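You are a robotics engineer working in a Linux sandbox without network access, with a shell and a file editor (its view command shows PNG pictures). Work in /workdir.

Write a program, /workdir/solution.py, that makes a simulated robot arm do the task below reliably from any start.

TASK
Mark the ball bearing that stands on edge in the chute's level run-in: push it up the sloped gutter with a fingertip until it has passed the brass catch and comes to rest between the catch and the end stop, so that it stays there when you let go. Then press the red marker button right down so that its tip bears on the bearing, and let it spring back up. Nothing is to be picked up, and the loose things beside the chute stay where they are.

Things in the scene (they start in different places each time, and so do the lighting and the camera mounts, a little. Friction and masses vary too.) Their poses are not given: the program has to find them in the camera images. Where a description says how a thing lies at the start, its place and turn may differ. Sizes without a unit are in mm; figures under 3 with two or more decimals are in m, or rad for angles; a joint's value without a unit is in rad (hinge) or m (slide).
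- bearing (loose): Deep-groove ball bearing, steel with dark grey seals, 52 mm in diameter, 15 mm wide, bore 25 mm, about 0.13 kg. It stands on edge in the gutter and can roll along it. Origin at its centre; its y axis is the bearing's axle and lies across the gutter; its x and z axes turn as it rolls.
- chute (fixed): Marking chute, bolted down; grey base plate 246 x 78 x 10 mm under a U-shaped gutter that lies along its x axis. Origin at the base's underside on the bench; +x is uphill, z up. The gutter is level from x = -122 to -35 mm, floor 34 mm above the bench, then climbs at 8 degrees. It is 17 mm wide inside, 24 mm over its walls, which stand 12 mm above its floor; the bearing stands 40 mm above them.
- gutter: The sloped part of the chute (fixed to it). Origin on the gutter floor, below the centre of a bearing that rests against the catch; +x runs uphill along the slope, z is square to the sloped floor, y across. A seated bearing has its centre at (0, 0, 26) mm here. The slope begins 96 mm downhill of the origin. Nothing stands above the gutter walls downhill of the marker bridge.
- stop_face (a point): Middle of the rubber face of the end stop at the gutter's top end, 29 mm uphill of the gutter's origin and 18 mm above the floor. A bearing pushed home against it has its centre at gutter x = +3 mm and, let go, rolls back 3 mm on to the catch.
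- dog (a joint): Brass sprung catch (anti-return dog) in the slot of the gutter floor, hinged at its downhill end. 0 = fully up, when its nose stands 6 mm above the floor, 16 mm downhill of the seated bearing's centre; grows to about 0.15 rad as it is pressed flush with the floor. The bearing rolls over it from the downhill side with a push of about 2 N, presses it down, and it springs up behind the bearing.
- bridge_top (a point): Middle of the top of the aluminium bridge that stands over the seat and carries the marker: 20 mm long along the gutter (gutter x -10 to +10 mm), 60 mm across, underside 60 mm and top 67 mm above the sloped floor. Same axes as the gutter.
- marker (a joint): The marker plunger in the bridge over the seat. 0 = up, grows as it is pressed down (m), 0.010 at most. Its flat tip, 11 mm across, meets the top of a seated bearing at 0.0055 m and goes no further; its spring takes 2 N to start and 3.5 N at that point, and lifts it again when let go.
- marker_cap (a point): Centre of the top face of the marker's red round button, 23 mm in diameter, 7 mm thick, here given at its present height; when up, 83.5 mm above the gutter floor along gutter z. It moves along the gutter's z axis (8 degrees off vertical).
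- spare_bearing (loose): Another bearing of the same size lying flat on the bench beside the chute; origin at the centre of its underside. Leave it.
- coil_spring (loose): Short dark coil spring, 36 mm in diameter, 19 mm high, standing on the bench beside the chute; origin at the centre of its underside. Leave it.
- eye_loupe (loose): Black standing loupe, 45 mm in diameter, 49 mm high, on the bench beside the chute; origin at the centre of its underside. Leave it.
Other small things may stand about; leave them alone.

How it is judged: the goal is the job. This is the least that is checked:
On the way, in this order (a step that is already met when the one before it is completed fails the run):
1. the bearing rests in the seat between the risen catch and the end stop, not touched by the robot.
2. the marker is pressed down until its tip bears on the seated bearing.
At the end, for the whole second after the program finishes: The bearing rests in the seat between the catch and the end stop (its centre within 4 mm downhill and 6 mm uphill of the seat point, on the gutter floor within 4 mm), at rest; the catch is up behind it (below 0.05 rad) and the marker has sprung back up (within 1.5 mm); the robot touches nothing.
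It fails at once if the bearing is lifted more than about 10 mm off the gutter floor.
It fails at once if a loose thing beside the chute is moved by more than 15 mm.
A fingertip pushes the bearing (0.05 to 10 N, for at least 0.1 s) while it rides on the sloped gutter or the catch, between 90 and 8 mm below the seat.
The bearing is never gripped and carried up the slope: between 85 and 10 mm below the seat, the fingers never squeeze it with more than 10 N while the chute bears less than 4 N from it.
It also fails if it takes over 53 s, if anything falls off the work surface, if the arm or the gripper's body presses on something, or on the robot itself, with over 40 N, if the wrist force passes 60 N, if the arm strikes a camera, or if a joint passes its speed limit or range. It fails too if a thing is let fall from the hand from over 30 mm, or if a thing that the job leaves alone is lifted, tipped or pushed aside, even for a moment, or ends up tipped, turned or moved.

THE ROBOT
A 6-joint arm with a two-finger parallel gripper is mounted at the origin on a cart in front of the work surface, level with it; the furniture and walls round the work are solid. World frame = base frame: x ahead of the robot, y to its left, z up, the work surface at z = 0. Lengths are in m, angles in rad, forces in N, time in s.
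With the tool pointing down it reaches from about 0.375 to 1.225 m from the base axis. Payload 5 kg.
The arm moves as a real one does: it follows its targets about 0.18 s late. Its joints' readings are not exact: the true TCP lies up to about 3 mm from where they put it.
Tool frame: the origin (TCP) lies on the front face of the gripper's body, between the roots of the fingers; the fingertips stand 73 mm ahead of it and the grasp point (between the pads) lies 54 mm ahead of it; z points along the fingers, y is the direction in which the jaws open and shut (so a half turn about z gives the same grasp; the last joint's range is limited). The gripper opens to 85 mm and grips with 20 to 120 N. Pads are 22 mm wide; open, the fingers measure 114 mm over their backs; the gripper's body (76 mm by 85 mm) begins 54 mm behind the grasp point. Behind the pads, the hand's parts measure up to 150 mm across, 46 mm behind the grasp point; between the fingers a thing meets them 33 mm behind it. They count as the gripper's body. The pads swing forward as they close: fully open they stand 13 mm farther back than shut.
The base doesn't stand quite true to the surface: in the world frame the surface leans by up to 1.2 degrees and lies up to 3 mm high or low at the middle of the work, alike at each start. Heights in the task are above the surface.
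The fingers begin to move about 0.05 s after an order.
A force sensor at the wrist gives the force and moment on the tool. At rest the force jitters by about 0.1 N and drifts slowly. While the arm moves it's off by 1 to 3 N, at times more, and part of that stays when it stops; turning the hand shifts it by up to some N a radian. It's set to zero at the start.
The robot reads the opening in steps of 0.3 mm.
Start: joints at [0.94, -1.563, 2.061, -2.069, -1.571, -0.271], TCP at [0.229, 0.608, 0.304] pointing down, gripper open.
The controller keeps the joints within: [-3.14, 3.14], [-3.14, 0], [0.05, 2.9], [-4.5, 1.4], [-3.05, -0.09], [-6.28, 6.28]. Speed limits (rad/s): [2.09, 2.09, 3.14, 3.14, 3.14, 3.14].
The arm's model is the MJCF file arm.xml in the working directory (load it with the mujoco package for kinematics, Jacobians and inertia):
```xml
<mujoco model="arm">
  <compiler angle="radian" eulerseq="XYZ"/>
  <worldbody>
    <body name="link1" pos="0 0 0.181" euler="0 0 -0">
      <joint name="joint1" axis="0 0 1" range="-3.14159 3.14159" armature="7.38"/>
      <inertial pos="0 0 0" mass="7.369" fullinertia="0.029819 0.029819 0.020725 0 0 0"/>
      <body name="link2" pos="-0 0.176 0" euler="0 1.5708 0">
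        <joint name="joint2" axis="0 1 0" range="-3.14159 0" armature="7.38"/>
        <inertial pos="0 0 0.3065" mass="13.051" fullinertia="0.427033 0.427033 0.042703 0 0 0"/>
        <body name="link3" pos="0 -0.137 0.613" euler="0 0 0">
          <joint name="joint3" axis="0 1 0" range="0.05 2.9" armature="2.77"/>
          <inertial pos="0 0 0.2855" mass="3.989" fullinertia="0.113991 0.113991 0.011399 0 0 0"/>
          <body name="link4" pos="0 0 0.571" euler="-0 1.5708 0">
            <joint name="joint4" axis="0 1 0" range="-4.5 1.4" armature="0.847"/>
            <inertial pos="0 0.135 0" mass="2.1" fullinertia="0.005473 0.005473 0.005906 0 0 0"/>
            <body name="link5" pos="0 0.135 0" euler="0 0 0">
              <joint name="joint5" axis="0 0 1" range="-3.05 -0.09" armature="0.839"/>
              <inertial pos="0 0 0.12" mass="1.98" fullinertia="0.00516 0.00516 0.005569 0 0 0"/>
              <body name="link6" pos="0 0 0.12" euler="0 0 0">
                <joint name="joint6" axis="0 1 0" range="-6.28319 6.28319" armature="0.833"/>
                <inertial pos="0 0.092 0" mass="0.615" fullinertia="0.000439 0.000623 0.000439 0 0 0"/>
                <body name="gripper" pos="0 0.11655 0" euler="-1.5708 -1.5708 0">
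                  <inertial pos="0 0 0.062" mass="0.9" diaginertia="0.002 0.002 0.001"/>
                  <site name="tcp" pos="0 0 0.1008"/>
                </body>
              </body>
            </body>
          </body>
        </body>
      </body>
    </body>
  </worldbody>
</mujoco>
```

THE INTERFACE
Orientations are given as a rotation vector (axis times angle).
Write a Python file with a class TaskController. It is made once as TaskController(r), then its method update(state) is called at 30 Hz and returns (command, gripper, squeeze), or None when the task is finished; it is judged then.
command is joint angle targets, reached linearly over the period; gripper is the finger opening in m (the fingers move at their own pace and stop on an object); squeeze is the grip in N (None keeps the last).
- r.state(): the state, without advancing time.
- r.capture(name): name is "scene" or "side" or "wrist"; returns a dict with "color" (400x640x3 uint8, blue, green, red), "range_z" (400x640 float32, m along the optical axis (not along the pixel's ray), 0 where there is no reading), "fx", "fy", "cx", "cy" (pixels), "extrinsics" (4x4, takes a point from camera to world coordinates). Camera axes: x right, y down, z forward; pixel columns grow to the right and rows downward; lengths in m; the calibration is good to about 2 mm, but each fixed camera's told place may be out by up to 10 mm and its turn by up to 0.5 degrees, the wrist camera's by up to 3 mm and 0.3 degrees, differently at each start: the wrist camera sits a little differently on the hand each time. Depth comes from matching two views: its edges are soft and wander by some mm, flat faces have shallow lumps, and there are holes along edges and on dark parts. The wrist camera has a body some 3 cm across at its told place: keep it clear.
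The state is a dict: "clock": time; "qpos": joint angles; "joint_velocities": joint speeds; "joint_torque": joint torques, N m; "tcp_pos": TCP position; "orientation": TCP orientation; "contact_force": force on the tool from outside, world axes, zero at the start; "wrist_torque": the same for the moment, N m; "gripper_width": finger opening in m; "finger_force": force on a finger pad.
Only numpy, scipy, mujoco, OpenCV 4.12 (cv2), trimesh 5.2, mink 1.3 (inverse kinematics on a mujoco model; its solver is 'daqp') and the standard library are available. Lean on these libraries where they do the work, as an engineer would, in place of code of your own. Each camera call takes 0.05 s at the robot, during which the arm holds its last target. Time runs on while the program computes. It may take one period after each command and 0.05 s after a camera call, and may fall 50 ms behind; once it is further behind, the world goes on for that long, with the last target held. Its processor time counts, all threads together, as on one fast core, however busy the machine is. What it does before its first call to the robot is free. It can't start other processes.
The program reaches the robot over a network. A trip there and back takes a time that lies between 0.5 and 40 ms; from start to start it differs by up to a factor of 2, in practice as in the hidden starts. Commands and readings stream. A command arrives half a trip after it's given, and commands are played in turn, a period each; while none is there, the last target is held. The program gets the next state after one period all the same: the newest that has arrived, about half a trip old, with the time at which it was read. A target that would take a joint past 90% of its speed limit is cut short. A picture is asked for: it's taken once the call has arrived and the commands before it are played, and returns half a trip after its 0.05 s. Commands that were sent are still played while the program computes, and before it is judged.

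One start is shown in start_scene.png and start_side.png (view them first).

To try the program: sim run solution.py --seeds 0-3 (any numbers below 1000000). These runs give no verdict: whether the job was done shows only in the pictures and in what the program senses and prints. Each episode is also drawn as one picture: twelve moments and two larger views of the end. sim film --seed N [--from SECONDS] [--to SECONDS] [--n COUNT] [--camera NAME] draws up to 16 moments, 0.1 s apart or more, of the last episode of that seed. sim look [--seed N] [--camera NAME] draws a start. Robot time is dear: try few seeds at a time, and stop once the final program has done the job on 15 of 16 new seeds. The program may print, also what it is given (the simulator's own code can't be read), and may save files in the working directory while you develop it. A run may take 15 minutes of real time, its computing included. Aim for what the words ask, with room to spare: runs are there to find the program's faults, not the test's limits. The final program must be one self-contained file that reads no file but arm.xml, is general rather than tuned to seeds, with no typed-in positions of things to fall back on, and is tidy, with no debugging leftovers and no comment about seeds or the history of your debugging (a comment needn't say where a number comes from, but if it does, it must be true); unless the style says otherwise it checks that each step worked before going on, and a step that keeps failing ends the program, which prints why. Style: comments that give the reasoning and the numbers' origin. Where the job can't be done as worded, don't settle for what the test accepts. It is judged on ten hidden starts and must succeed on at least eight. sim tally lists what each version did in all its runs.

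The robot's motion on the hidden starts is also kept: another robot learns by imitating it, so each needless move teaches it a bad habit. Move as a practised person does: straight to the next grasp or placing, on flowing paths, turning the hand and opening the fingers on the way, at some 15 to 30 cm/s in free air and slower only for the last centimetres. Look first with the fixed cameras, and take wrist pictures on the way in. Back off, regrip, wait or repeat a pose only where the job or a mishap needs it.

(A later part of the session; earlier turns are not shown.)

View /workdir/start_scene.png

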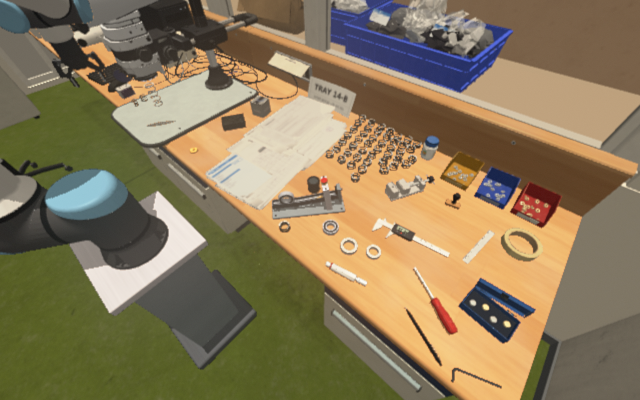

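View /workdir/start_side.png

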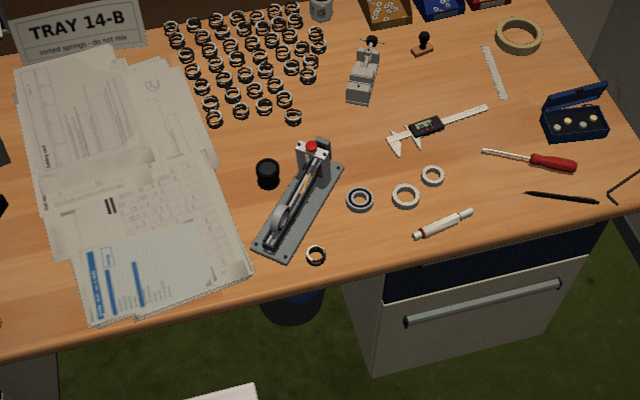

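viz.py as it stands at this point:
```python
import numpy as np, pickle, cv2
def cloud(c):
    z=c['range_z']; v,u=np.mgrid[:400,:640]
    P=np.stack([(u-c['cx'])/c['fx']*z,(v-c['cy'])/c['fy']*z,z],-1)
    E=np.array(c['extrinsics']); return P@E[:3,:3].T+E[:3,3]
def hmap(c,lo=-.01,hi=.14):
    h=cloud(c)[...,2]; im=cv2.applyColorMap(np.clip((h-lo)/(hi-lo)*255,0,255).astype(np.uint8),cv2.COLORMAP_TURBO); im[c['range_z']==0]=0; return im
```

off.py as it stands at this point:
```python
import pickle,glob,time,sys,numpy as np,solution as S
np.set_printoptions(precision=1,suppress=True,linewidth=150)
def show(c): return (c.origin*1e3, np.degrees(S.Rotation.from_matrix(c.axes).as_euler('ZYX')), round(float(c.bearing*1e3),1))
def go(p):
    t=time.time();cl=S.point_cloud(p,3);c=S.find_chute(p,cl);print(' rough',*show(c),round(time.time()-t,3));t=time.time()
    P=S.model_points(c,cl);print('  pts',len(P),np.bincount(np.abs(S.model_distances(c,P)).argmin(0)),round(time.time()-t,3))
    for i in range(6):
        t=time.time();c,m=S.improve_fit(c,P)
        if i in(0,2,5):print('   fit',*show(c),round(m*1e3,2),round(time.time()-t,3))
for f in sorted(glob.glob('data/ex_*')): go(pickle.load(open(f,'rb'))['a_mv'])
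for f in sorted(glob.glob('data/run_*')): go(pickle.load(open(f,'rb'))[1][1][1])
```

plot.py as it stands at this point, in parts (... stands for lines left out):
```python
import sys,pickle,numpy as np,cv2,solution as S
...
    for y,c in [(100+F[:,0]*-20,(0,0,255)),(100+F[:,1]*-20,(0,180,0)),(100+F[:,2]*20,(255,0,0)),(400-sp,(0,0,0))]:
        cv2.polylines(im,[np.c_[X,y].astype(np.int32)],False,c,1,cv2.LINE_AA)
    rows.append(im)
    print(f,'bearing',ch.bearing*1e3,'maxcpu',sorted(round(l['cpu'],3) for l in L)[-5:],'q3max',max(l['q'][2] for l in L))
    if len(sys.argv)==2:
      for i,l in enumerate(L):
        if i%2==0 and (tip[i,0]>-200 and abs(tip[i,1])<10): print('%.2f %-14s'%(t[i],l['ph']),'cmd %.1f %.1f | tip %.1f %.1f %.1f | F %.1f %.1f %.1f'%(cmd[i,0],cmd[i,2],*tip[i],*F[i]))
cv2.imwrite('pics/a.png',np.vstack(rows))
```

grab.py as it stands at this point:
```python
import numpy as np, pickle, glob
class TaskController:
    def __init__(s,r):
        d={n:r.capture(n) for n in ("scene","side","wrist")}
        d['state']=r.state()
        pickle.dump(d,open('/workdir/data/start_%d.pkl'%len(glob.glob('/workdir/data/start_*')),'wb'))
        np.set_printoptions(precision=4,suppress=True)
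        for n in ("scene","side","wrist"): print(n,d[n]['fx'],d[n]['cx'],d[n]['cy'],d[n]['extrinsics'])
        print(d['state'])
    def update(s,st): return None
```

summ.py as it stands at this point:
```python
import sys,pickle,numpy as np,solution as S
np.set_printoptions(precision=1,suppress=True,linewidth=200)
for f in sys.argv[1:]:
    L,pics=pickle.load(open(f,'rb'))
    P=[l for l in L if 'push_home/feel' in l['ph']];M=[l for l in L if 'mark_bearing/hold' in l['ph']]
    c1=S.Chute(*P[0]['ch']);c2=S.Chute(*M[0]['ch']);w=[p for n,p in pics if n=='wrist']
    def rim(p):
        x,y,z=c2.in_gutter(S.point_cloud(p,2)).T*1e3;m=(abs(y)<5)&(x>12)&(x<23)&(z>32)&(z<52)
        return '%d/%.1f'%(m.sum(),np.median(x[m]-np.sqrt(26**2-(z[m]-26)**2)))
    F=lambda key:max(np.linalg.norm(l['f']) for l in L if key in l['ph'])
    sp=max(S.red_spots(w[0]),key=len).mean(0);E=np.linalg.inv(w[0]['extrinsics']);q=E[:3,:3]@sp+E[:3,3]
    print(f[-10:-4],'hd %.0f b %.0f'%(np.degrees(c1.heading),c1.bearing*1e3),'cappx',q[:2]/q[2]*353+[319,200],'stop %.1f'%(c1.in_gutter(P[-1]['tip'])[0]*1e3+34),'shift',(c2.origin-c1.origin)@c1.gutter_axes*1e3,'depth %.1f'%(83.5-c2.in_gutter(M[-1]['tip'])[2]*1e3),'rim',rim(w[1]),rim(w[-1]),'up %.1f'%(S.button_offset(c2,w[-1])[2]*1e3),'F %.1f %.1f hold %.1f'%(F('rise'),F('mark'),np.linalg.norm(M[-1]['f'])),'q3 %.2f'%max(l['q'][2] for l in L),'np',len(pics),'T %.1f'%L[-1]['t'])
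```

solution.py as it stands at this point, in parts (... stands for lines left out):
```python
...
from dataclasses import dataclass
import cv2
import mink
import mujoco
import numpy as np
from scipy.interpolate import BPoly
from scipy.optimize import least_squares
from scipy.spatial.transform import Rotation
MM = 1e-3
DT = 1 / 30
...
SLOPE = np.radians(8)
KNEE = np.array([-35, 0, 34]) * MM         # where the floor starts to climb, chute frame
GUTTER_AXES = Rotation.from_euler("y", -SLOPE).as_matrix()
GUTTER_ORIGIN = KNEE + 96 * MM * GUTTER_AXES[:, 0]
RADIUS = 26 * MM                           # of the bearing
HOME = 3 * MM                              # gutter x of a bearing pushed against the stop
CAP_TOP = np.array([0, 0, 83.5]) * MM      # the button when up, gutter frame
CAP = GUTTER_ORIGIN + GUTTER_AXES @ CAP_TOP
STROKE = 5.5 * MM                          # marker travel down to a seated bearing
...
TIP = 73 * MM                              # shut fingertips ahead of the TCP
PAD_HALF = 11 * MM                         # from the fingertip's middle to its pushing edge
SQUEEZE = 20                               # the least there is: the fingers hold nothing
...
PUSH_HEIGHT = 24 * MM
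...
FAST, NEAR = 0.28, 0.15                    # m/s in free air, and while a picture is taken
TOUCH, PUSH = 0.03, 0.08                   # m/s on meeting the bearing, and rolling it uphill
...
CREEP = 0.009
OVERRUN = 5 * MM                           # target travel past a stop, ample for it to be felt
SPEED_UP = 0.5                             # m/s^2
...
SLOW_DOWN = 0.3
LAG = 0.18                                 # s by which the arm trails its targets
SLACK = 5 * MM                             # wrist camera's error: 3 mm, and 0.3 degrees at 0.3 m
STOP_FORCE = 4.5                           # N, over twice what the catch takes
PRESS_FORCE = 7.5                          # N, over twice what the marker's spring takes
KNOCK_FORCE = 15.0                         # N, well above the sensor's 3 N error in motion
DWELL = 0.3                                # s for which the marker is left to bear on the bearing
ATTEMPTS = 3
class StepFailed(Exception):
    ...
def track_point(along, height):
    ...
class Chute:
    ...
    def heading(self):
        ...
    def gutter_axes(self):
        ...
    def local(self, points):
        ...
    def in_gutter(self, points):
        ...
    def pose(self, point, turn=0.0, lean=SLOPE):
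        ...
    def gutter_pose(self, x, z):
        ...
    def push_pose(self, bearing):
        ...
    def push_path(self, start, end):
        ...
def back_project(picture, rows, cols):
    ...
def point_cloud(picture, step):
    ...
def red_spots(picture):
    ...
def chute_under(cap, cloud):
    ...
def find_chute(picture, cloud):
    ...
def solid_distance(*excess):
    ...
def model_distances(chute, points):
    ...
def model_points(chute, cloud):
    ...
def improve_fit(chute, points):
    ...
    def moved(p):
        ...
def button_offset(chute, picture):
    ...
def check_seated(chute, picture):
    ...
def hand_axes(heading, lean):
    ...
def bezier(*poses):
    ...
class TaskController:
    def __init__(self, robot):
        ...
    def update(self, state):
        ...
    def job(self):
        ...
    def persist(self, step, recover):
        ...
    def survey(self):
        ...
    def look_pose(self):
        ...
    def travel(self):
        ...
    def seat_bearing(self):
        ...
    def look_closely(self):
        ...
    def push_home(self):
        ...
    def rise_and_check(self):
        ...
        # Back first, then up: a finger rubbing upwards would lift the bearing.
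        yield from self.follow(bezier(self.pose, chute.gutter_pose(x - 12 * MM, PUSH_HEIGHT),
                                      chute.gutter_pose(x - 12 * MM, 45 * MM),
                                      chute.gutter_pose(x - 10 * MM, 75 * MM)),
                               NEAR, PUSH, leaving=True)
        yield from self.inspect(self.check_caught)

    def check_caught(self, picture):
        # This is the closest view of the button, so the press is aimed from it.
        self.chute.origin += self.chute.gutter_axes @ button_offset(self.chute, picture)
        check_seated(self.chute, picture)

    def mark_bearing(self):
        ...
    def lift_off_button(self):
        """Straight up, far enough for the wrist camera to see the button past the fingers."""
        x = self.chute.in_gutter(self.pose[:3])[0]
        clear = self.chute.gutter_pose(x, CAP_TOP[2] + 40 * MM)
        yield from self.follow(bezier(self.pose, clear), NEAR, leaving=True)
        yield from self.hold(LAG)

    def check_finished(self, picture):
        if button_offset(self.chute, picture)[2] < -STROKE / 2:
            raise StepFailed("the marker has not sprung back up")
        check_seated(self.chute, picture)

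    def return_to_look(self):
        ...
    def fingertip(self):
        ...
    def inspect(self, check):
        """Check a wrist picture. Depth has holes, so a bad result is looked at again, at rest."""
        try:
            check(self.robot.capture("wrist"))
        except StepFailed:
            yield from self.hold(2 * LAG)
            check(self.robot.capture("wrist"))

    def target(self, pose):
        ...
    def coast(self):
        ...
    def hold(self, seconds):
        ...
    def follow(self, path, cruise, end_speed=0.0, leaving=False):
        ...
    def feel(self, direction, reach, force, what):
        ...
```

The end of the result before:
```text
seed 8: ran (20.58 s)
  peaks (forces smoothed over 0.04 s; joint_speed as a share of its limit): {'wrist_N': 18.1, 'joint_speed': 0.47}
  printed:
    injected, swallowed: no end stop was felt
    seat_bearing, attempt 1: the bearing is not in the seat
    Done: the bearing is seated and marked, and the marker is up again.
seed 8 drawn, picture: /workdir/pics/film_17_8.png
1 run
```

```bash
cd /workdir; sed -n 1,260p solution.py; awk 'length>100' solution.py
```

```bash
cd /workdir; sim run solution.py --seeds 100-103
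```

```text
"""Push a bearing up the marking chute into its seat, then press the marker on to it.

The shut fingers serve as one fingertip. The hand is held square to the sloped gutter for
both jobs, with the wrist camera on the uphill side: the pads' edge pushes the bearing and
their end presses the button. A fixed camera finds the chute roughly, a wrist picture on the
way in fixes it to a few mm, and the two hard stops are found by feel.

Lengths are in m. Chute and hand sizes are those of the task sheet unless noted.
"""
from dataclasses import dataclass

import cv2
import mink
import mujoco
import numpy as np
from scipy.interpolate import BPoly
from scipy.optimize import least_squares
from scipy.spatial.transform import Rotation

MM = 1e-3
DT = 1 / 30

# ---- The chute. "Gutter" coordinates start on the sloped floor under the seat. ----
SLOPE = np.radians(8)
KNEE = np.array([-35, 0, 34]) * MM         # where the floor starts to climb, chute frame
GUTTER_AXES = Rotation.from_euler("y", -SLOPE).as_matrix()
GUTTER_ORIGIN = KNEE + 96 * MM * GUTTER_AXES[:, 0]
RADIUS = 26 * MM                           # of the bearing
HOME = 3 * MM                              # gutter x of a bearing pushed against the stop
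CAP_TOP = np.array([0, 0, 83.5]) * MM      # the button when up, gutter frame
CAP = GUTTER_ORIGIN + GUTTER_AXES @ CAP_TOP
STROKE = 5.5 * MM                          # marker travel down to a seated bearing

# ---- The hand. ----
TIP = 73 * MM                              # shut fingertips ahead of the TCP
PAD_HALF = 11 * MM                         # from the fingertip's middle to its pushing edge
SQUEEZE = 20                               # the least there is: the fingers hold nothing
# The fingertip rides 24 mm over the floor. That is just under the bearing's axle, so it
# neither lifts nor wedges it; it clears the 12 mm walls by 9 mm where the floor is level, and
# it carries the gripper's body 13 mm over the button at the end of the push.
PUSH_HEIGHT = 24 * MM

# ---- Motion. ----
FAST, NEAR = 0.28, 0.15                    # m/s in free air, and while a picture is taken
TOUCH, PUSH = 0.03, 0.08                   # m/s on meeting the bearing, and rolling it uphill
# A blocked fingertip gains 7 to 10 N per mm of target (measured) and the arm takes about 0.1 s
# to react, so at this speed a hard stop is overrun by only about 10 N.
CREEP = 0.009
OVERRUN = 5 * MM                           # target travel past a stop, ample for it to be felt
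SPEED_UP = 0.5                             # m/s^2
# Gravity slows a bearing that rolls up 8 degrees by about 0.8 m/s^2. The hand brakes more
# gently than that, so the bearing stays against the finger.
SLOW_DOWN = 0.3
LAG = 0.18                                 # s by which the arm trails its targets
SLACK = 5 * MM                             # wrist camera's error: 3 mm, and 0.3 degrees at 0.3 m
STOP_FORCE = 4.5                           # N, over twice what the catch takes
PRESS_FORCE = 7.5                          # N, over twice what the marker's spring takes
KNOCK_FORCE = 15.0                         # N, well above the sensor's 3 N error in motion
DWELL = 0.3                                # s for which the marker is left to bear on the bearing
ATTEMPTS = 3


class StepFailed(Exception):
    """A step did not have its effect; the message says what was seen."""


# ======================================= Perception =======================================

def track_point(along, height):
    """Chute-frame point `height` over the floor, `along` it from the seat (uphill is +)."""
    point = GUTTER_ORIGIN + GUTTER_AXES @ [along, 0, height]
    point[2] = max(point[2], KNEE[2] + height)      # the level run-in
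    return point


@dataclass
class Chute:
    """Where the chute stands in the world, and where along its floor the bearing is."""
    origin: np.ndarray
    axes: np.ndarray
    bearing: float

    @property
    def heading(self):
        return np.arctan2(self.axes[1, 0], self.axes[0, 0])

    @property
    def gutter_axes(self):
        return self.axes @ GUTTER_AXES

    def local(self, points):
        return (points - self.origin) @ self.axes

    def in_gutter(self, points):
        return (self.local(points) - GUTTER_ORIGIN) @ GUTTER_AXES

    def pose(self, point, turn=0.0, lean=SLOPE):
        """Hand pose (x, y, z, heading, lean) that puts the fingertip at a chute-frame point."""
        return np.r_[self.origin + self.axes @ point, self.heading + turn, lean]

    def gutter_pose(self, x, z):
        return self.pose(GUTTER_ORIGIN + GUTTER_AXES @ [x, 0, z])

    def push_pose(self, bearing):
        """Hand pose that just touches the back of a bearing which is at `bearing`."""
        return self.pose(track_point(bearing - RADIUS - PAD_HALF, PUSH_HEIGHT))

    def push_path(self, start, end):
        return np.array([self.push_pose(bearing) for bearing in np.linspace(start, end, 30)])


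def back_project(picture, rows, cols):
    """World points of those of the given pixels that have a depth reading."""
    z = picture["range_z"][rows, cols]
    rays = np.c_[(cols - picture["cx"]) / picture["fx"], (rows - picture["cy"]) / picture["fy"],
                 np.ones(len(z))]
    to_world = np.asarray(picture["extrinsics"])
    return (rays * z[:, None])[z > 0] @ to_world[:3, :3].T + to_world[:3, 3]


def point_cloud(picture, step):
    rows, cols = np.nonzero(picture["range_z"][::step, ::step])
    return back_project(picture, rows * step, cols * step)


def red_spots(picture):
    """World points of each red patch of about the button's size (its top is 415 mm^2)."""
    _, green, red = cv2.split(picture["color"])
    # In the pictures the bench has 1.4 times as much red as green, the button 4 to 5 times.
    mask = (red > 30) & (red > np.float32(2.5) * green)
    count, labels, stats, _ = cv2.connectedComponentsWithStats(mask.astype(np.uint8))
    for label in range(1, count):
        left, top, width, height, pixels = stats[label]
        rows, cols = np.nonzero(labels[top:top + height, left:left + width] == label)
        rows, cols = rows + top, cols + left
        depths = picture["range_z"][rows, cols]
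        if np.count_nonzero(depths) < 8:
            continue
        area = pixels * (np.median(depths[depths > 0]) / picture["fx"]) ** 2
        if 100 * MM**2 < area < 900 * MM**2:
            yield back_project(picture, rows, cols)


def chute_under(cap, cloud):
    """The chute that would carry a button seen at `cap`, or None if there is none."""
    near = cloud[np.linalg.norm(cloud[:, :2] - cap[:2], axis=1) < 0.18]
    below = near[np.abs(cap[2] - CAP[2] - near[:, 2]) < 35 * MM, 2]
    if len(below) < 200:
        return None
    # Paper and tools lie on the bench, so the bench itself is among the lower readings.
    bench = np.percentile(below, 30)
    height = near[:, 2] - bench
    raised = (height > 28 * MM) & (height < 95 * MM)      # gutter (34 to 60) and bearing (86)
    offsets, height = near[raised, :2] - cap[:2], height[raised]

    # The gutter is the one unbroken ridge that runs 170 mm out from under the button.
    angles = np.radians(np.arange(0, 360, 3))
    out = offsets @ [np.cos(angles), np.sin(angles)]
    across = offsets @ [-np.sin(angles), np.cos(angles)]
    on_ray = (np.abs(across) < 12 * MM) & (out > 30 * MM) & (out < 170 * MM)
    cells = [len(np.unique(out[on, i] // (10 * MM))) for i, on in enumerate(on_ray.T)]
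    best = np.lexsort((on_ray.sum(axis=0), cells))[-1]
    if cells[best] < 10:
        return None

    # Only the bearing stands over the walls; its crown gives its place and the heading.
    crown = (np.abs(across[:, best]) < 20 * MM) & (out[:, best] > 40 * MM) & (height > 66 * MM)
    if crown.sum() < 8:
        return None
    to_bearing = np.median(offsets[crown], axis=0)
    axes = Rotation.from_euler("z", np.arctan2(-to_bearing[1], -to_bearing[0])).as_matrix()
    origin = np.r_[cap[:2] - CAP[0] * axes[:2, 0], bench]
    from_seat = CAP[0] - np.linalg.norm(to_bearing) - track_point(0, RADIUS)[0]
    return Chute(origin, axes, from_seat / np.cos(SLOPE))


def find_chute(picture, cloud):
    for spot in red_spots(picture):
        chute = chute_under(np.median(spot, axis=0), cloud)
        if chute:
            return chute
    raise StepFailed("no red button over a gutter with a bearing in it was seen")


def solid_distance(*excess):
    """Signed distance to a box or cylinder, from how far a point exceeds each of its bounds."""
    excess = np.array(excess)
    return np.linalg.norm(np.maximum(excess, 0), axis=0) + np.minimum(excess.max(axis=0), 0)


def model_distances(chute, points):
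    """Signed distances (part, point) to base, run-in, slope, bridge, button and bearing.

    The figures are the parts' middles and half sizes in mm; the gutter is a bar less its slot.
    """
    x, y, z = chute.local(points).T / MM
    gx, _, gz = chute.in_gutter(points).T / MM
    bx, _, bz = track_point(chute.bearing, RADIUS) / MM
    side = np.abs(y)
    return MM * np.array([
        solid_distance(np.abs(x) - 123, side - 39, z - 10),
        np.maximum(solid_distance(np.abs(x + 78.5) - 43.5, side - 12, z - 46),
                   np.minimum(8.5 - side, z - 34)),
        np.maximum(solid_distance(np.abs(gx + 33.5) - 62.5, side - 12, gz - 12),
                   np.minimum(8.5 - side, gz)),
        solid_distance(np.abs(gx) - 10, side - 30, np.abs(gz - 63.5) - 3.5),
        solid_distance(np.hypot(gx, y) - 11.5, np.abs(gz - 80) - 3.5),
        solid_distance(np.hypot(x - bx, z - bz) - 26, side - 7.5)])


def model_points(chute, cloud):
    """The points of a close-up cloud that lie on the parts of a roughly placed chute."""
    cloud = cloud[np.all(np.abs(chute.local(cloud) - [0, 0, 0.075]) < [0.12, 0.036, 0.07], axis=1)]
    distances = np.abs(model_distances(chute, cloud))
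    part = np.where(distances.min(axis=0) < 6 * MM, distances.argmin(axis=0), -1)
    groups = [cloud[part == i] for i in range(len(distances))]
    if min(map(len, groups[-3:])) < 15:
        raise StepFailed("bridge, button or bearing is out of the wrist camera's view")
    # At most 150 points a part: the small parts get their say and the fit stays quick.
    return np.vstack([group[::len(group) // 150 + 1] for group in groups])


def improve_fit(chute, points):
    """A few steps of fitting the chute's pose and the bearing's place; also the median misfit."""
    def moved(p):
        return Chute(chute.origin + p[:3], chute.axes @ Rotation.from_rotvec(p[3:6]).as_matrix(),
                     chute.bearing + p[6])

    # The robust loss drops the readings that smear across edges.
    fit = least_squares(lambda p: model_distances(moved(p), points).min(axis=0), np.zeros(7),
                        loss="soft_l1", f_scale=1 * MM, x_scale="jac", max_nfev=3)
    return moved(fit.x), np.median(np.abs(fit.fun))


def button_offset(chute, picture):
    """Where the button's top is seen, in gutter axes, from where it should be when up."""
    for spot in red_spots(picture):
        offsets = chute.in_gutter(spot) - CAP_TOP
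        if np.linalg.norm(np.median(offsets, axis=0)) < 15 * MM:
            level = np.median(offsets[:, 2])
            return np.r_[offsets[offsets[:, 2] > level - 2 * MM, :2].mean(axis=0), level]
    raise StepFailed("the button is not where it was")


def check_seated(chute, picture):
    """Check the bearing's uphill rim, which shows between the bridge and the end stop."""
    x, y, z = chute.in_gutter(point_cloud(picture, 2)).T
    rim = ((np.abs(y) < 5 * MM) & (x > 12 * MM) & (x < 23 * MM)
           & (z > RADIUS + 6 * MM) & (z < 2 * RADIUS))
    if rim.sum() < 15:
        raise StepFailed("the bearing is not in the seat")
    centre = np.median(x[rim] - np.sqrt(RADIUS**2 - (z[rim] - RADIUS) ** 2))
    if centre < -4 * MM:      # farther down than this, the bearing would be riding on the catch
        raise StepFailed(f"the bearing stands {-centre / MM:.0f} mm short of the seat")


# ========================================= Motion =========================================

def hand_axes(heading, lean):
    """Tool axes for fingers that point down and `lean` forward; tool x faces `heading`."""
```

```text
seed 100: ran (12.12 s)
  peaks (forces smoothed over 0.04 s; joint_speed as a share of its limit): {'wrist_N': 16.64, 'joint_speed': 0.39}
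  printed:
    Done: the bearing is seated and marked, and the marker is up again.
seed 101: ran (12.55 s)
  peaks (forces smoothed over 0.04 s; joint_speed as a share of its limit): {'wrist_N': 16.79, 'joint_speed': 0.4}
  printed:
    Done: the bearing is seated and marked, and the marker is up again.
seed 102: ran (11.7 s)
  peaks (forces smoothed over 0.04 s; joint_speed as a share of its limit): {'wrist_N': 16.25, 'joint_speed': 0.43}
  printed:
    Done: the bearing is seated and marked, and the marker is up again.
seed 103: ran (12.02 s)
  peaks (forces smoothed over 0.04 s; joint_speed as a share of its limit): {'wrist_N': 14.36, 'joint_speed': 0.46}
  printed:
    Done: the bearing is seated and marked, and the marker is up again.
seed 100 drawn, picture: /workdir/pics/film_21_100.png
seed 101 drawn, picture: /workdir/pics/film_21_101.png
seed 102 drawn, picture: /workdir/pics/film_21_102.png
seed 103 drawn, picture: /workdir/pics/film_21_103.png
4 run
```

```bash
cd /workdir; sim run solution.py --seeds 104-109 | grep -v drawn; sim run solution.py --seeds 110-115 | grep -v drawn; sim tally solution.py; python -c "
import cv2,glob,numpy as np
T=[]
for s in range(100,116):
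    im=cv2.imread(glob.glob(f'pics/film_*_{s}.png')[0]);t=np.hstack([im[770:1010,220:460],im[830:1070,780:1020]]).copy();cv2.putText(t,str(s),(2,16),0,.6,(255,0,0),2);T.append(t)
cv2.imwrite('pics/a.png',np.vstack([np.hstack(T[i:i+4]) for i in range(0,16,4)]))"
```

View /workdir/pics/a.png

```text
seed 104: ran (12.65 s)
  peaks (forces smoothed over 0.04 s; joint_speed as a share of its limit): {'wrist_N': 16.33, 'joint_speed': 0.39}
  printed:
    Done: the bearing is seated and marked, and the marker is up again.
seed 105: ran (12.19 s)
  peaks (forces smoothed over 0.04 s; joint_speed as a share of its limit): {'wrist_N': 17.55, 'joint_speed': 0.45}
  printed:
    Done: the bearing is seated and marked, and the marker is up again.
seed 106: ran (19.45 s)
  peaks (forces smoothed over 0.04 s; joint_speed as a share of its limit): {'wrist_N': 15.53, 'joint_speed': 0.42}
  printed:
    mark_bearing, attempt 1: the button is not where it was
    mark_bearing, attempt 2: the button is not where it was
    mark_bearing, attempt 3: the button is not where it was
    Stopped: mark_bearing failed 3 times.
seed 107: ran (12.09 s)
  peaks (forces smoothed over 0.04 s; joint_speed as a share of its limit): {'wrist_N': 15.88, 'joint_speed': 0.44}
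  printed:
    Done: the bearing is seated and marked, and the marker is up again.
seed 108: ran (12.52 s)
  peaks (forces smoothed over 0.04 s; joint_speed as a share of its limit): {'wrist_N': 13.85, 'joint_speed': 0.4}
  printed:
    Done: the bearing is seated and marked, and the marker is up again.
seed 109: ran (12.09 s)
  peaks (forces smoothed over 0.04 s; joint_speed as a share of its limit): {'wrist_N': 15.72, 'joint_speed': 0.45}
  printed:
    Done: the bearing is seated and marked, and the marker is up again.
6 run
seed 110: ran (12.8 s)
  peaks (forces smoothed over 0.04 s; joint_speed as a share of its limit): {'wrist_N': 19.17, 'joint_speed': 0.4}
  printed:
    Done: the bearing is seated and marked, and the marker is up again.
seed 111: ran (12.57 s)
  peaks (forces smoothed over 0.04 s; joint_speed as a share of its limit): {'wrist_N': 18.97, 'joint_speed': 0.48}
  printed:
    Done: the bearing is seated and marked, and the marker is up again.
seed 112: ran (12.42 s)
  peaks (forces smoothed over 0.04 s; joint_speed as a share of its limit): {'wrist_N': 16.74, 'joint_speed': 0.4}
  printed:
    Done: the bearing is seated and marked, and the marker is up again.
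seed 113: ran (11.92 s)
  peaks (forces smoothed over 0.04 s; joint_speed as a share of its limit): {'wrist_N': 18.02, 'joint_speed': 0.45}
  printed:
    Done: the bearing is seated and marked, and the marker is up again.
seed 114: ran (12.0 s)
  peaks (forces smoothed over 0.04 s; joint_speed as a share of its limit): {'wrist_N': 18.19, 'joint_speed': 0.43}
  printed:
    Done: the bearing is seated and marked, and the marker is up again.
seed 115: ran (11.78 s)
  peaks (forces smoothed over 0.04 s; joint_speed as a share of its limit): {'wrist_N': 17.01, 'joint_speed': 0.48}
  printed:
    Done: the bearing is seated and marked, and the marker is up again.
6 run
version 1, grab.py: 6 runs, on seeds 0-5; peak wrist force 0 N, highest fall 0 mm, largest shift of a thing to be left alone 0 mm
version 2, explore.py: 2 runs, on seeds 2,4; peak wrist force 1 N, highest fall 0 mm, largest shift of a thing to be left alone 0 mm
version 3, dev.py: 1 runs, on seeds 2; peak wrist force 1 N, highest fall 0 mm, largest shift of a thing to be left alone 0 mm
version 4, dev.py: 1 runs, on seeds 2; peak wrist force 9 N, highest fall 0 mm, largest shift of a thing to be left alone 0 mm
version 5, dev.py: 3 runs, on seeds 5-7; peak wrist force 0 N, highest fall 0 mm, largest shift of a thing to be left alone 0 mm
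version 6, dev.py: 3 runs, on seeds 5-7; peak wrist force 18 N, highest fall 0 mm, largest shift of a thing to be left alone 0 mm
version 7, dev.py: 1 runs, on seeds 8; peak wrist force 18 N, highest fall 0 mm, largest shift of a thing to be left alone 0 mm
version 8, solution.py as it stands: 16 runs, on seeds 100-115; peak wrist force 19 N, highest fall 0 mm, largest shift of a thing to be left alone 0 mm
```

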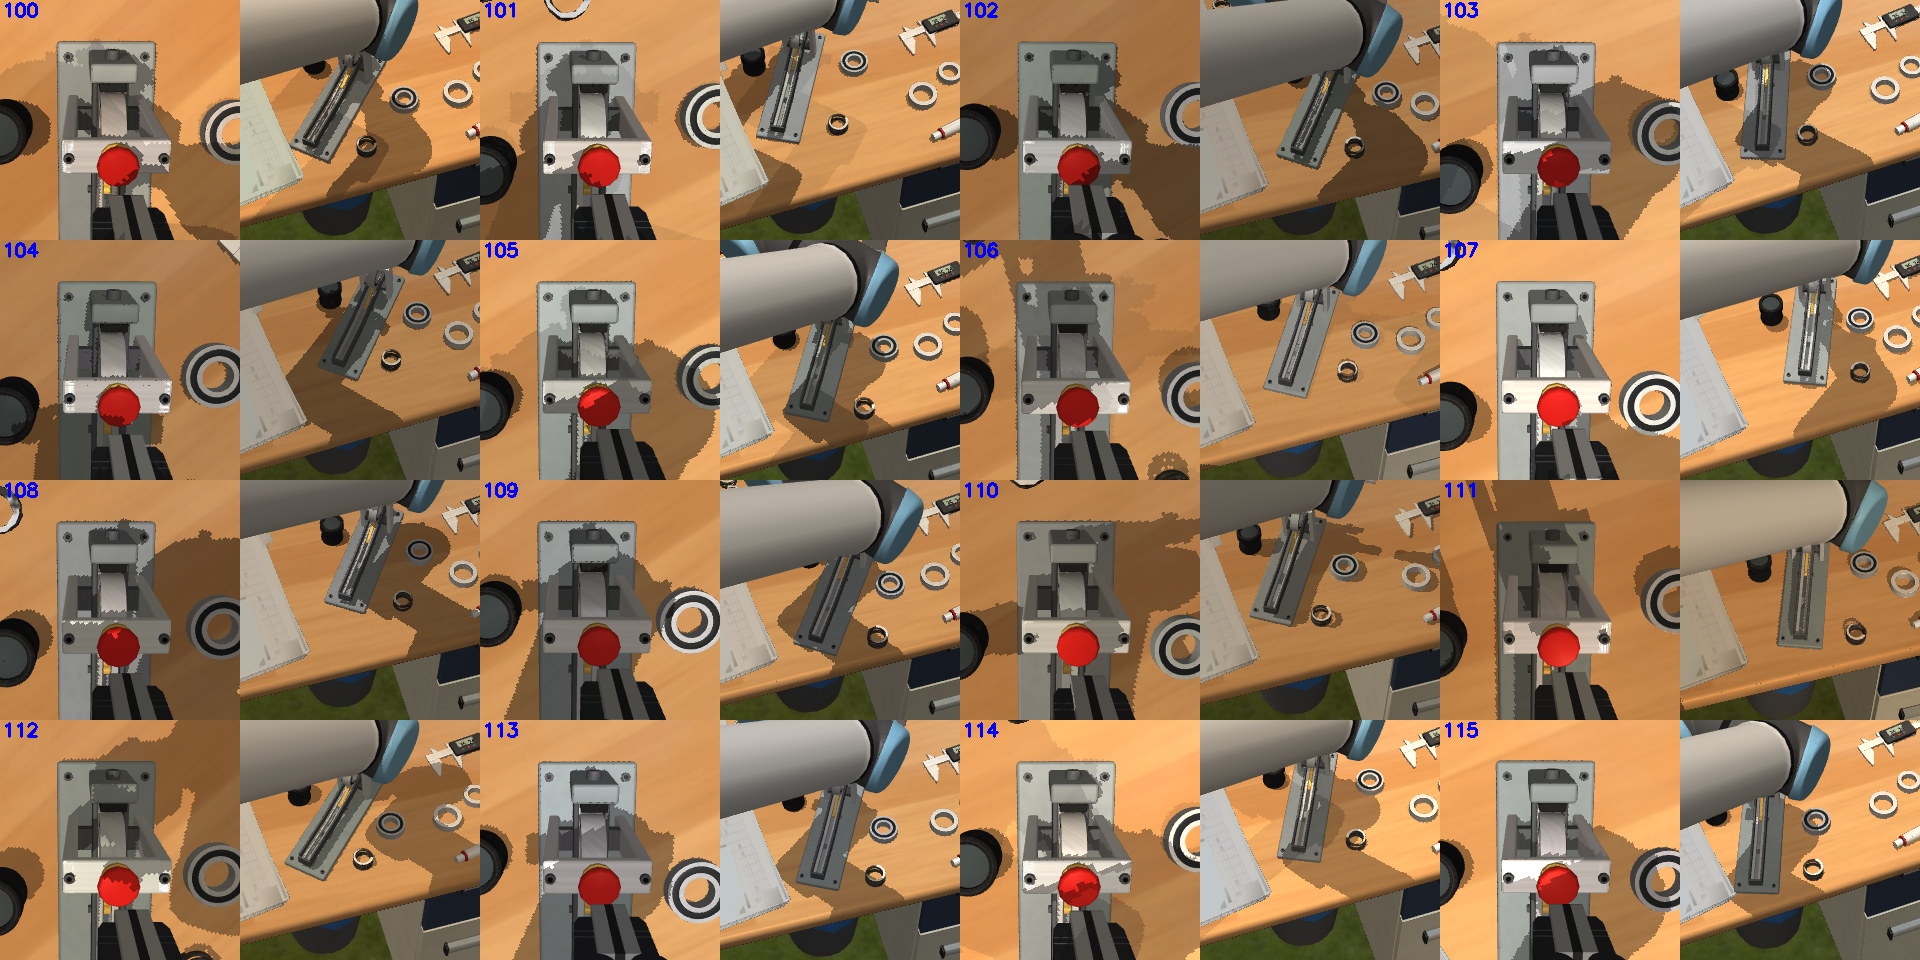

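```bash
cd /workdir; mkdir -p old; mv data/run_* old/; cat solution.py logtail.py > dev.py; sim run dev.py --seeds 106-106; python -c "
from viz import *
import glob
L,P=pickle.load(open(glob.glob('data/run_*')[0],'rb'))
T=[]
for n,p in P[2:6]:
    b,g,r=p['color'].astype(float).transpose(2,0,1);m=(r>30)&(r>2.5*g)
    s=np.s_[90:330,250:450]
    T.append(np.vstack([p['color'][s],hmap(p)[s],np.dstack([m[s]*255]*3).astype(np.uint8)]))
    print(m[s].sum(),(m&(p['range_z']>0))[s].sum(),p['color'][232,352])
cv2.imwrite('pics/a.png',cv2.resize(np.hstack(T),None,fx=1.6,fy=1.6))"
```

View /workdir/pics/a.png

```text
seed 106: ran (19.45 s)
  peaks (forces smoothed over 0.04 s; joint_speed as a share of its limit): {'wrist_N': 15.53, 'joint_speed': 0.42}
  printed:
    mark_bearing, attempt 1: the button is not where it was
    mark_bearing, attempt 2: the button is not where it was
    mark_bearing, attempt 3: the button is not where it was
    Stopped: mark_bearing failed 3 times.
    /workdir/data/run_225344.pkl
seed 106 drawn, picture: /workdir/pics/film_34_106.png
1 run
2447 2437 [ 92 123 149]
14 14 [ 57  62 128]
30 30 [ 55  61 127]
15 15 [ 56  60 127]
```

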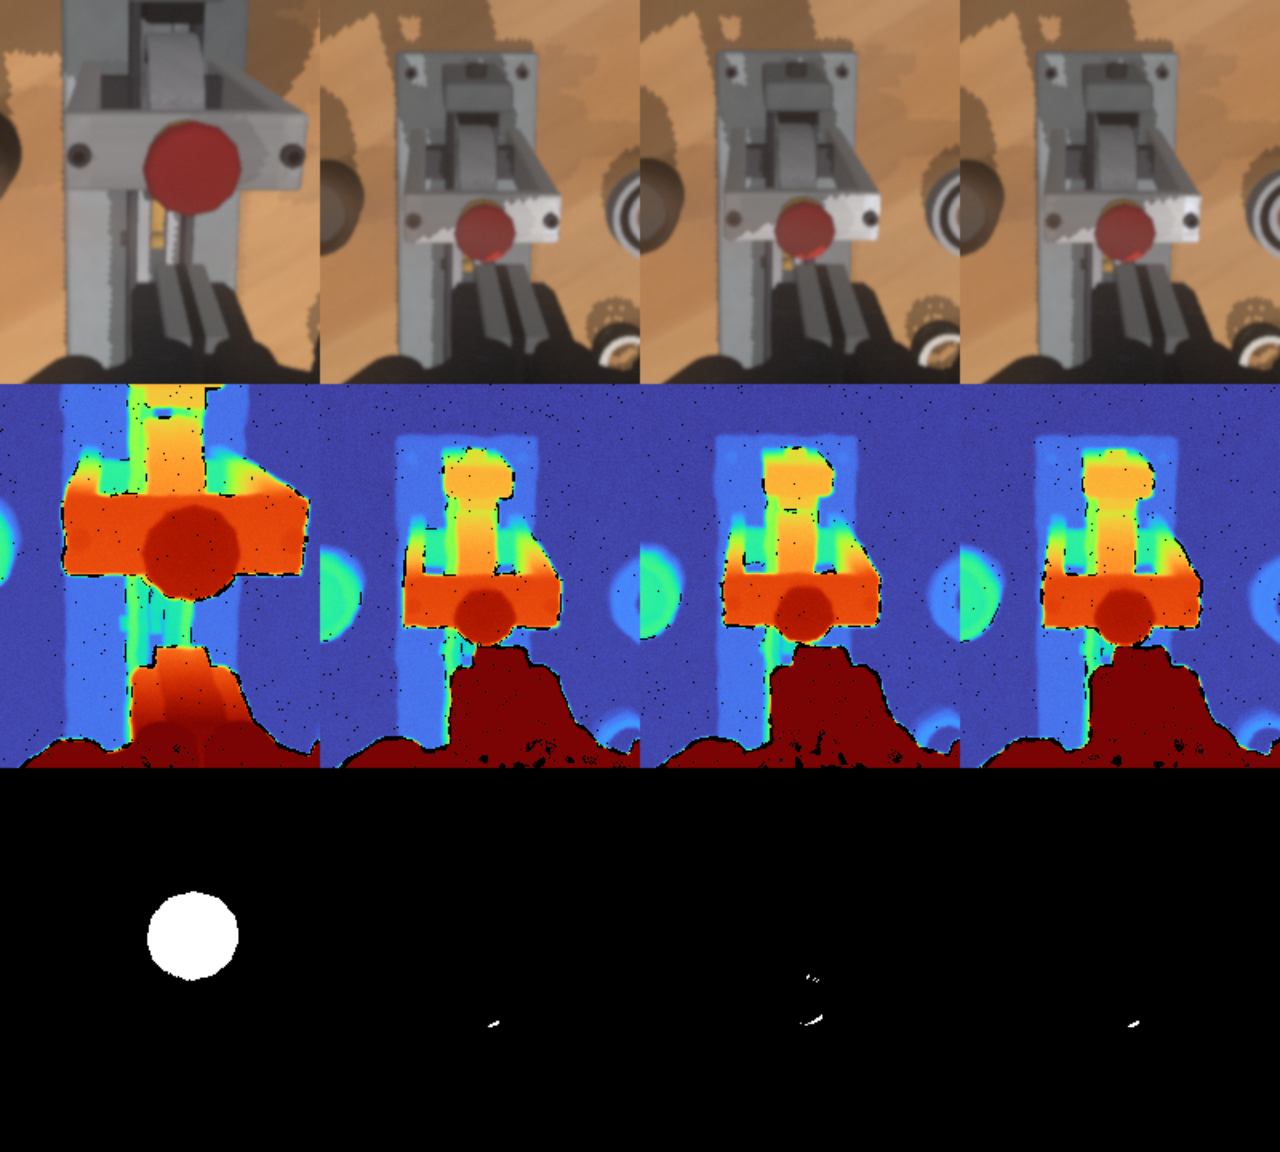

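```bash
cd /workdir; cp solution.py prev.py; python - <<'E'
s=open('solution.py').read()
a=s.index('    _, green, red = cv2.split'); b=s.index("    count, labels, stats")
s=s[:a]+'''    hue, saturation, value = cv2.split(cv2.cvtColor(picture["color"], cv2.COLOR_BGR2HSV))
    # Hue survives shadow and glare. In OpenCV's 2-degree steps the button's is near 0 in the
    # pictures and the wooden bench's near 14, so the line is drawn between them.
    mask = ((hue <= 6) | (hue >= 170)) & (saturation > 60) & (value > 40)
'''+s[b:]
a=s.index('    for spot in red_spots(picture):\n        offsets'); b=s.index("def check_seated")
s=s[:a]+'''    offsets = chute.in_gutter(cloud) - CAP_TOP
    # Depth alone will do: the bridge, the next highest thing here, is 16.5 mm lower.
    offsets = offsets[(np.hypot(*offsets[:, :2].T) < 18 * MM) & (np.abs(offsets[:, 2]) < 10 * MM)]
    if len(offsets) < 30:
        raise StepFailed("the button is not where it was")
    level = np.median(offsets[:, 2])
    return np.r_[offsets[offsets[:, 2] > level - 2 * MM, :2].mean(axis=0), level]


'''+s[b:]
for x,y in [("def button_offset(chute, picture)","def button_offset(chute, cloud)"),("def check_seated(chute, picture)","def check_seated(chute, cloud)"),
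 ("chute.in_gutter(point_cloud(picture, 2)).T","chute.in_gutter(cloud).T"),("(self.chute, picture)","(self.chute, cloud)"),("check_caught(self, picture)","check_caught(self, cloud)"),("check_finished(self, picture)","check_finished(self, cloud)"),
 ('check(self.robot.capture("wrist"))','check(point_cloud(self.robot.capture("wrist"), 2))'),("Check a wrist picture. Depth","Check a wrist cloud. Depth")]:
    assert x in s,x; s=s.replace(x,y)
open('solution.py','w').write(s)
E
cat > off.py <<'E'
import pickle,glob,numpy as np,cv2,solution as S,prev as O
np.set_printoptions(precision=1,suppress=True,linewidth=170)
def f(M,p,st,h=0):
    p=dict(p);p['color']=(p['color']*(1-h)+h*np.array([190,200,210])).astype(np.uint8)
    try: c=M.find_chute(p,M.point_cloud(p,st));return np.r_[c.origin*1e3,np.degrees(c.heading)]
    except M.StepFailed: return np.full(4,np.nan)
pics=[]
for g in sorted(glob.glob('data/start_*')):
    d=pickle.load(open(g,'rb'));pics+=[('side',d['side'],2),('scene',d['scene'],1)]
R=[pickle.load(open(g,'rb')) for g in sorted(glob.glob('old/run_*')+glob.glob('data/run_*'))]
for L,P in R: pics+=[('side',P[0][1],2),('wrist',P[1][1],3)]
for n,p,st in pics:
    o=f(O,p,st);hs=cv2.cvtColor(p['color'],cv2.COLOR_BGR2HSV)
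    print(n,o,f(S,p,st)-o,f(S,p,st,.3)-o,f(S,p,st,.45)-o,'woodhue',np.median(hs[...,0][(hs[...,1]>90)&(hs[...,0]<25)]))
for L,P in R:
    c=S.Chute(*[l for l in L if 'mark_bearing/hold' in l['ph']][0]['ch'])
    print([S.button_offset(c,S.point_cloud(p,2))*1e3 for n,p in P[2:5]])
E
python off.py; awk 'length>100' solution.py
```

```text
side [ 519.6 -342.8  -12.   -39.9] [ 0.1 -0.1 -0.  -0. ] [ 0.1 -0.1 -0.  -0. ] [ 0.2 -0.1 -0.   0. ] woodhue 14.0
scene [ 521.7 -348.7    1.4  -42.1] [ 3.2  2.1 -0.1  3.6] [ 2.1  1.9 -0.   2.6] [ 1.9  1.4 -0.   2.1] woodhue 17.0
side [ 506.5 -307.5   -5.5  -38.5] [-0.   0.1 -0.   0.1] [ 0.   0.1 -0.   0.1] [-0.   0.1  0.   0.1] woodhue 15.0
scene [ 487.5 -310.1   -4.4  -39. ] [ 1.7  0.8 -0.   1.7] [ 1.7  0.8 -0.   1.7] [ 2.   0.6 -0.   0.7] woodhue 17.0
side [ 453.6 -296.5   -8.2  -18.4] [ 0.1 -0.1 -0.  -0.1] [ 0.1 -0.2 -0.  -0.1] [ 0.1 -0.1 -0.  -0.1] woodhue 14.0
scene [ 451.1 -295.    -0.4  -18.3] [0.3 1.  0.  0.7] [-0.2  1.2  0.   0.8] [-0.2  1.2  0.   0.8] woodhue 17.0
side [ 479.7 -332.3    0.9  -26.9] [ 0.4 -0.1 -0.   0.1] [ 0. -0. -0. -0.] [ 0.4 -0.1 -0.   0.1] woodhue 14.0
scene [ 473.8 -326.9   -4.6  -26.9] [-0.2  1.5  0.   1.1] [-0.3  1.2  0.   0.9] [-0.4  1.2  0.   0.8] woodhue 17.0
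side [ 521.2 -342.7  -13.1  -40.9] [ 0.1 -0.1 -0.   0. ] [ 0.2 -0.1 -0.   0. ] [ 0.1 -0.1  0.   0. ] woodhue 14.0
scene [ 513.3 -341.    -0.3  -40.2] [ 3.2  1.1 -0.   2.7] [ 2.7  1.1 -0.   2.5] [ 2.3  1.2 -0.   2.3] woodhue 17.0
side [ 454.  -315.2    4.   -34.9] [ 0.3 -0.  -0.   0.1] [ 0.1 -0.1 -0.   0. ] [ 0.3 -0.1 -0.   0.1] woodhue 15.0
scene [ 452.8 -318.3    0.4  -34.3] [ 0.9  1.5 -0.   1.9] [ 0.8  1.9 -0.   1.1] [0.5 1.8 0.  0.9] woodhue 18.0
side [ 492.9 -334.8    2.6  -30.1] [-0.2  0.1 -0.   0. ] [ 0.  0. -0.  0.] [ 0.  0. -0.  0.] woodhue 14.0
wrist [ 494. -334.    0.  -31.] [-0.3 -0.   0.  -0.2] [-0.2 -0.   0.  -0.1] [-0.1 -0.   0.  -0.1] woodhue 14.0
side [ 451.5 -314.6    4.   -34.7] [ 0.2 -0.  -0.   0.1] [ 0.1 -0.2 -0.  -0.1] [ 0.  -0.1 -0.  -0. ] woodhue 15.0
wrist [ 455.3 -317.8   -0.6  -35.5] [-0.2 -0.2  0.  -0.1] [-0.1 -0.2  0.  -0.1] [-0.  -0.2  0.  -0.1] woodhue 16.0
side [ 474.6 -306.1    7.5  -31.6] [0.5 0.1 0.  0.3] [0.4 0.  0.  0.2] [ 0.3 -0.2  0.   0. ] woodhue 14.0
wrist [ 470.1 -309.1    2.2  -32.9] [-0.3 -0.2  0.  -0.3] [-0.2 -0.1  0.  -0.2] [-0.1 -0.2 -0.  -0.2] woodhue 15.0
side [ 517.9 -356.8   -0.   -36.9] [ 0.4 -0.1 -0.   0.1] [ 0.4 -0.1 -0.   0.1] [ 0.3 -0.1 -0.   0.1] woodhue 15.0
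wrist [ 516.6 -362.8    0.9  -36.5] [-0.2 -0.1  0.  -0.2] [-0.2 -0.1  0.  -0.1] [-0.2 -0.2  0.  -0.2] woodhue 15.0
[array([-0.3,  0.2, -0.1]), array([ 0.3, -0.5, -0.4]), array([ 0.4, -0.2, -0.3])]
[array([-0.,  0., -0.]), array([ 0.7, -0.7, -0.1])]
[array([ 0.1, -0. , -0.1]), array([ 0.1, -0.8, -0.1])]
[array([ 0., -0., -0.]), array([ 0.1, -1.2,  0.1])]
```

```bash
cd /workdir; sed -i "s/wooden bench's near 14, so/wooden bench's 14 to 18, so/" solution.py; f(){ sim run solution.py --seeds $1 | grep -v -e drawn -e printed: | sed 's/peaks.*limit)://' ; }; f 106-106; f 200-203
```

```text
seed 106: ran (12.02 s)
   {'wrist_N': 16.97, 'joint_speed': 0.42}
    Done: the bearing is seated and marked, and the marker is up again.
1 run
seed 200: ran (12.09 s)
   {'wrist_N': 17.35, 'joint_speed': 0.38}
    Done: the bearing is seated and marked, and the marker is up again.
seed 201: ran (12.1 s)
   {'wrist_N': 16.56, 'joint_speed': 0.43}
    Done: the bearing is seated and marked, and the marker is up again.
seed 202: ran (12.25 s)
   {'wrist_N': 16.14, 'joint_speed': 0.46}
    Done: the bearing is seated and marked, and the marker is up again.
seed 203: ran (12.07 s)
   {'wrist_N': 14.59, 'joint_speed': 0.39}
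    Done: the bearing is seated and marked, and the marker is up again.
4 run
```

```bash
cd /workdir; f(){ sim run solution.py --seeds $1 | grep -v -e drawn -e printed: | sed 's/peaks.*limit)://' ; }; f 204-209; f 210-215; sim tally solution.py | tail -1; python -c "
import cv2,glob,numpy as np
T=[]
for s in range(200,216):
    im=cv2.imread(glob.glob(f'pics/film_*_{s}.png')[0]);t=np.hstack([im[770:1010,220:460],im[830:1070,780:1020]]).copy();cv2.putText(t,str(s),(2,16),0,.6,(255,0,0),2);T.append(t)
cv2.imwrite('pics/a.png',np.vstack([np.hstack(T[i:i+4]) for i in range(0,16,4)]))"
```

View /workdir/pics/a.png

```text
seed 204: ran (12.45 s)
   {'wrist_N': 16.59, 'joint_speed': 0.39}
    Done: the bearing is seated and marked, and the marker is up again.
seed 205: ran (12.15 s)
   {'wrist_N': 16.05, 'joint_speed': 0.43}
    Done: the bearing is seated and marked, and the marker is up again.
seed 206: ran (11.73 s)
   {'wrist_N': 15.51, 'joint_speed': 0.42}
    Done: the bearing is seated and marked, and the marker is up again.
seed 207: ran (11.76 s)
   {'wrist_N': 14.05, 'joint_speed': 0.45}
    Done: the bearing is seated and marked, and the marker is up again.
seed 208: ran (12.04 s)
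   {'wrist_N': 16.22, 'joint_speed': 0.37}
    Done: the bearing is seated and marked, and the marker is up again.
seed 209: ran (12.77 s)
   {'wrist_N': 17.11, 'joint_speed': 0.38}
    Done: the bearing is seated and marked, and the marker is up again.
6 run
seed 210: ran (12.64 s)
   {'wrist_N': 17.19, 'joint_speed': 0.45}
    Done: the bearing is seated and marked, and the marker is up again.
seed 211: ran (12.16 s)
   {'wrist_N': 18.28, 'joint_speed': 0.47}
    Done: the bearing is seated and marked, and the marker is up again.
seed 212: ran (12.87 s)
   {'wrist_N': 14.18, 'joint_speed': 0.49}
    Done: the bearing is seated and marked, and the marker is up again.
seed 213: ran (12.43 s)
   {'wrist_N': 18.43, 'joint_speed': 0.4}
    Done: the bearing is seated and marked, and the marker is up again.
seed 214: ran (12.05 s)
   {'wrist_N': 20.26, 'joint_speed': 0.5}
    Done: the bearing is seated and marked, and the marker is up again.
seed 215: ran (12.4 s)
   {'wrist_N': 16.08, 'joint_speed': 0.44}
    Done: the bearing is seated and marked, and the marker is up again.
6 run
version 10, solution.py as it stands: 17 runs, on seeds 106,200-215; peak wrist force 20 N, highest fall 0 mm, largest shift of a thing to be left alone 0 mm
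```

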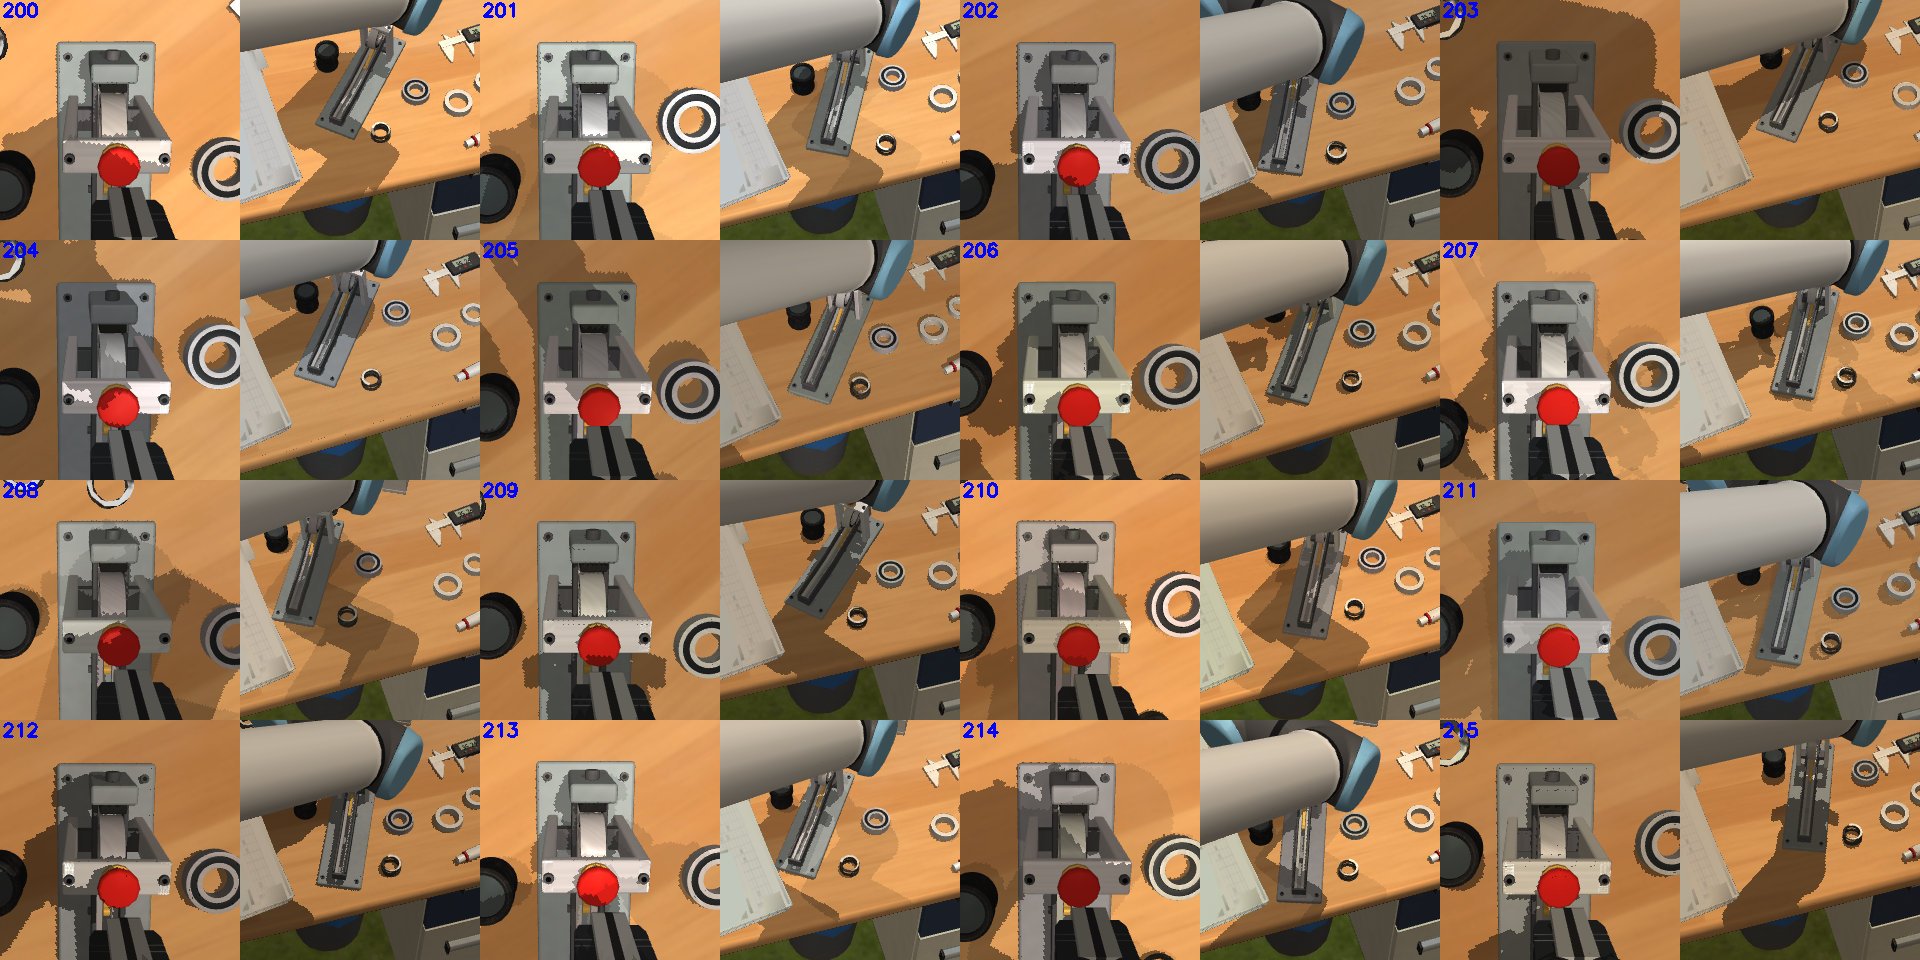

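```bash
cd /workdir; rm -rf an.py dev.py explore.py grab.py logtail.py off.py plot.py prev.py summ.py viz.py old data __pycache__; ls; grep -n -i -E "seed|pickle|open\(" solution.py; sim tally solution.py | tail -1
```

```text
arm.xml
pics
solution.py
start_scene.png
start_side.png
version 10, solution.py as it stands: 17 runs, on seeds 106,200-215; peak wrist force 20 N, highest fall 0 mm, largest shift of a thing to be left alone 0 mm
```

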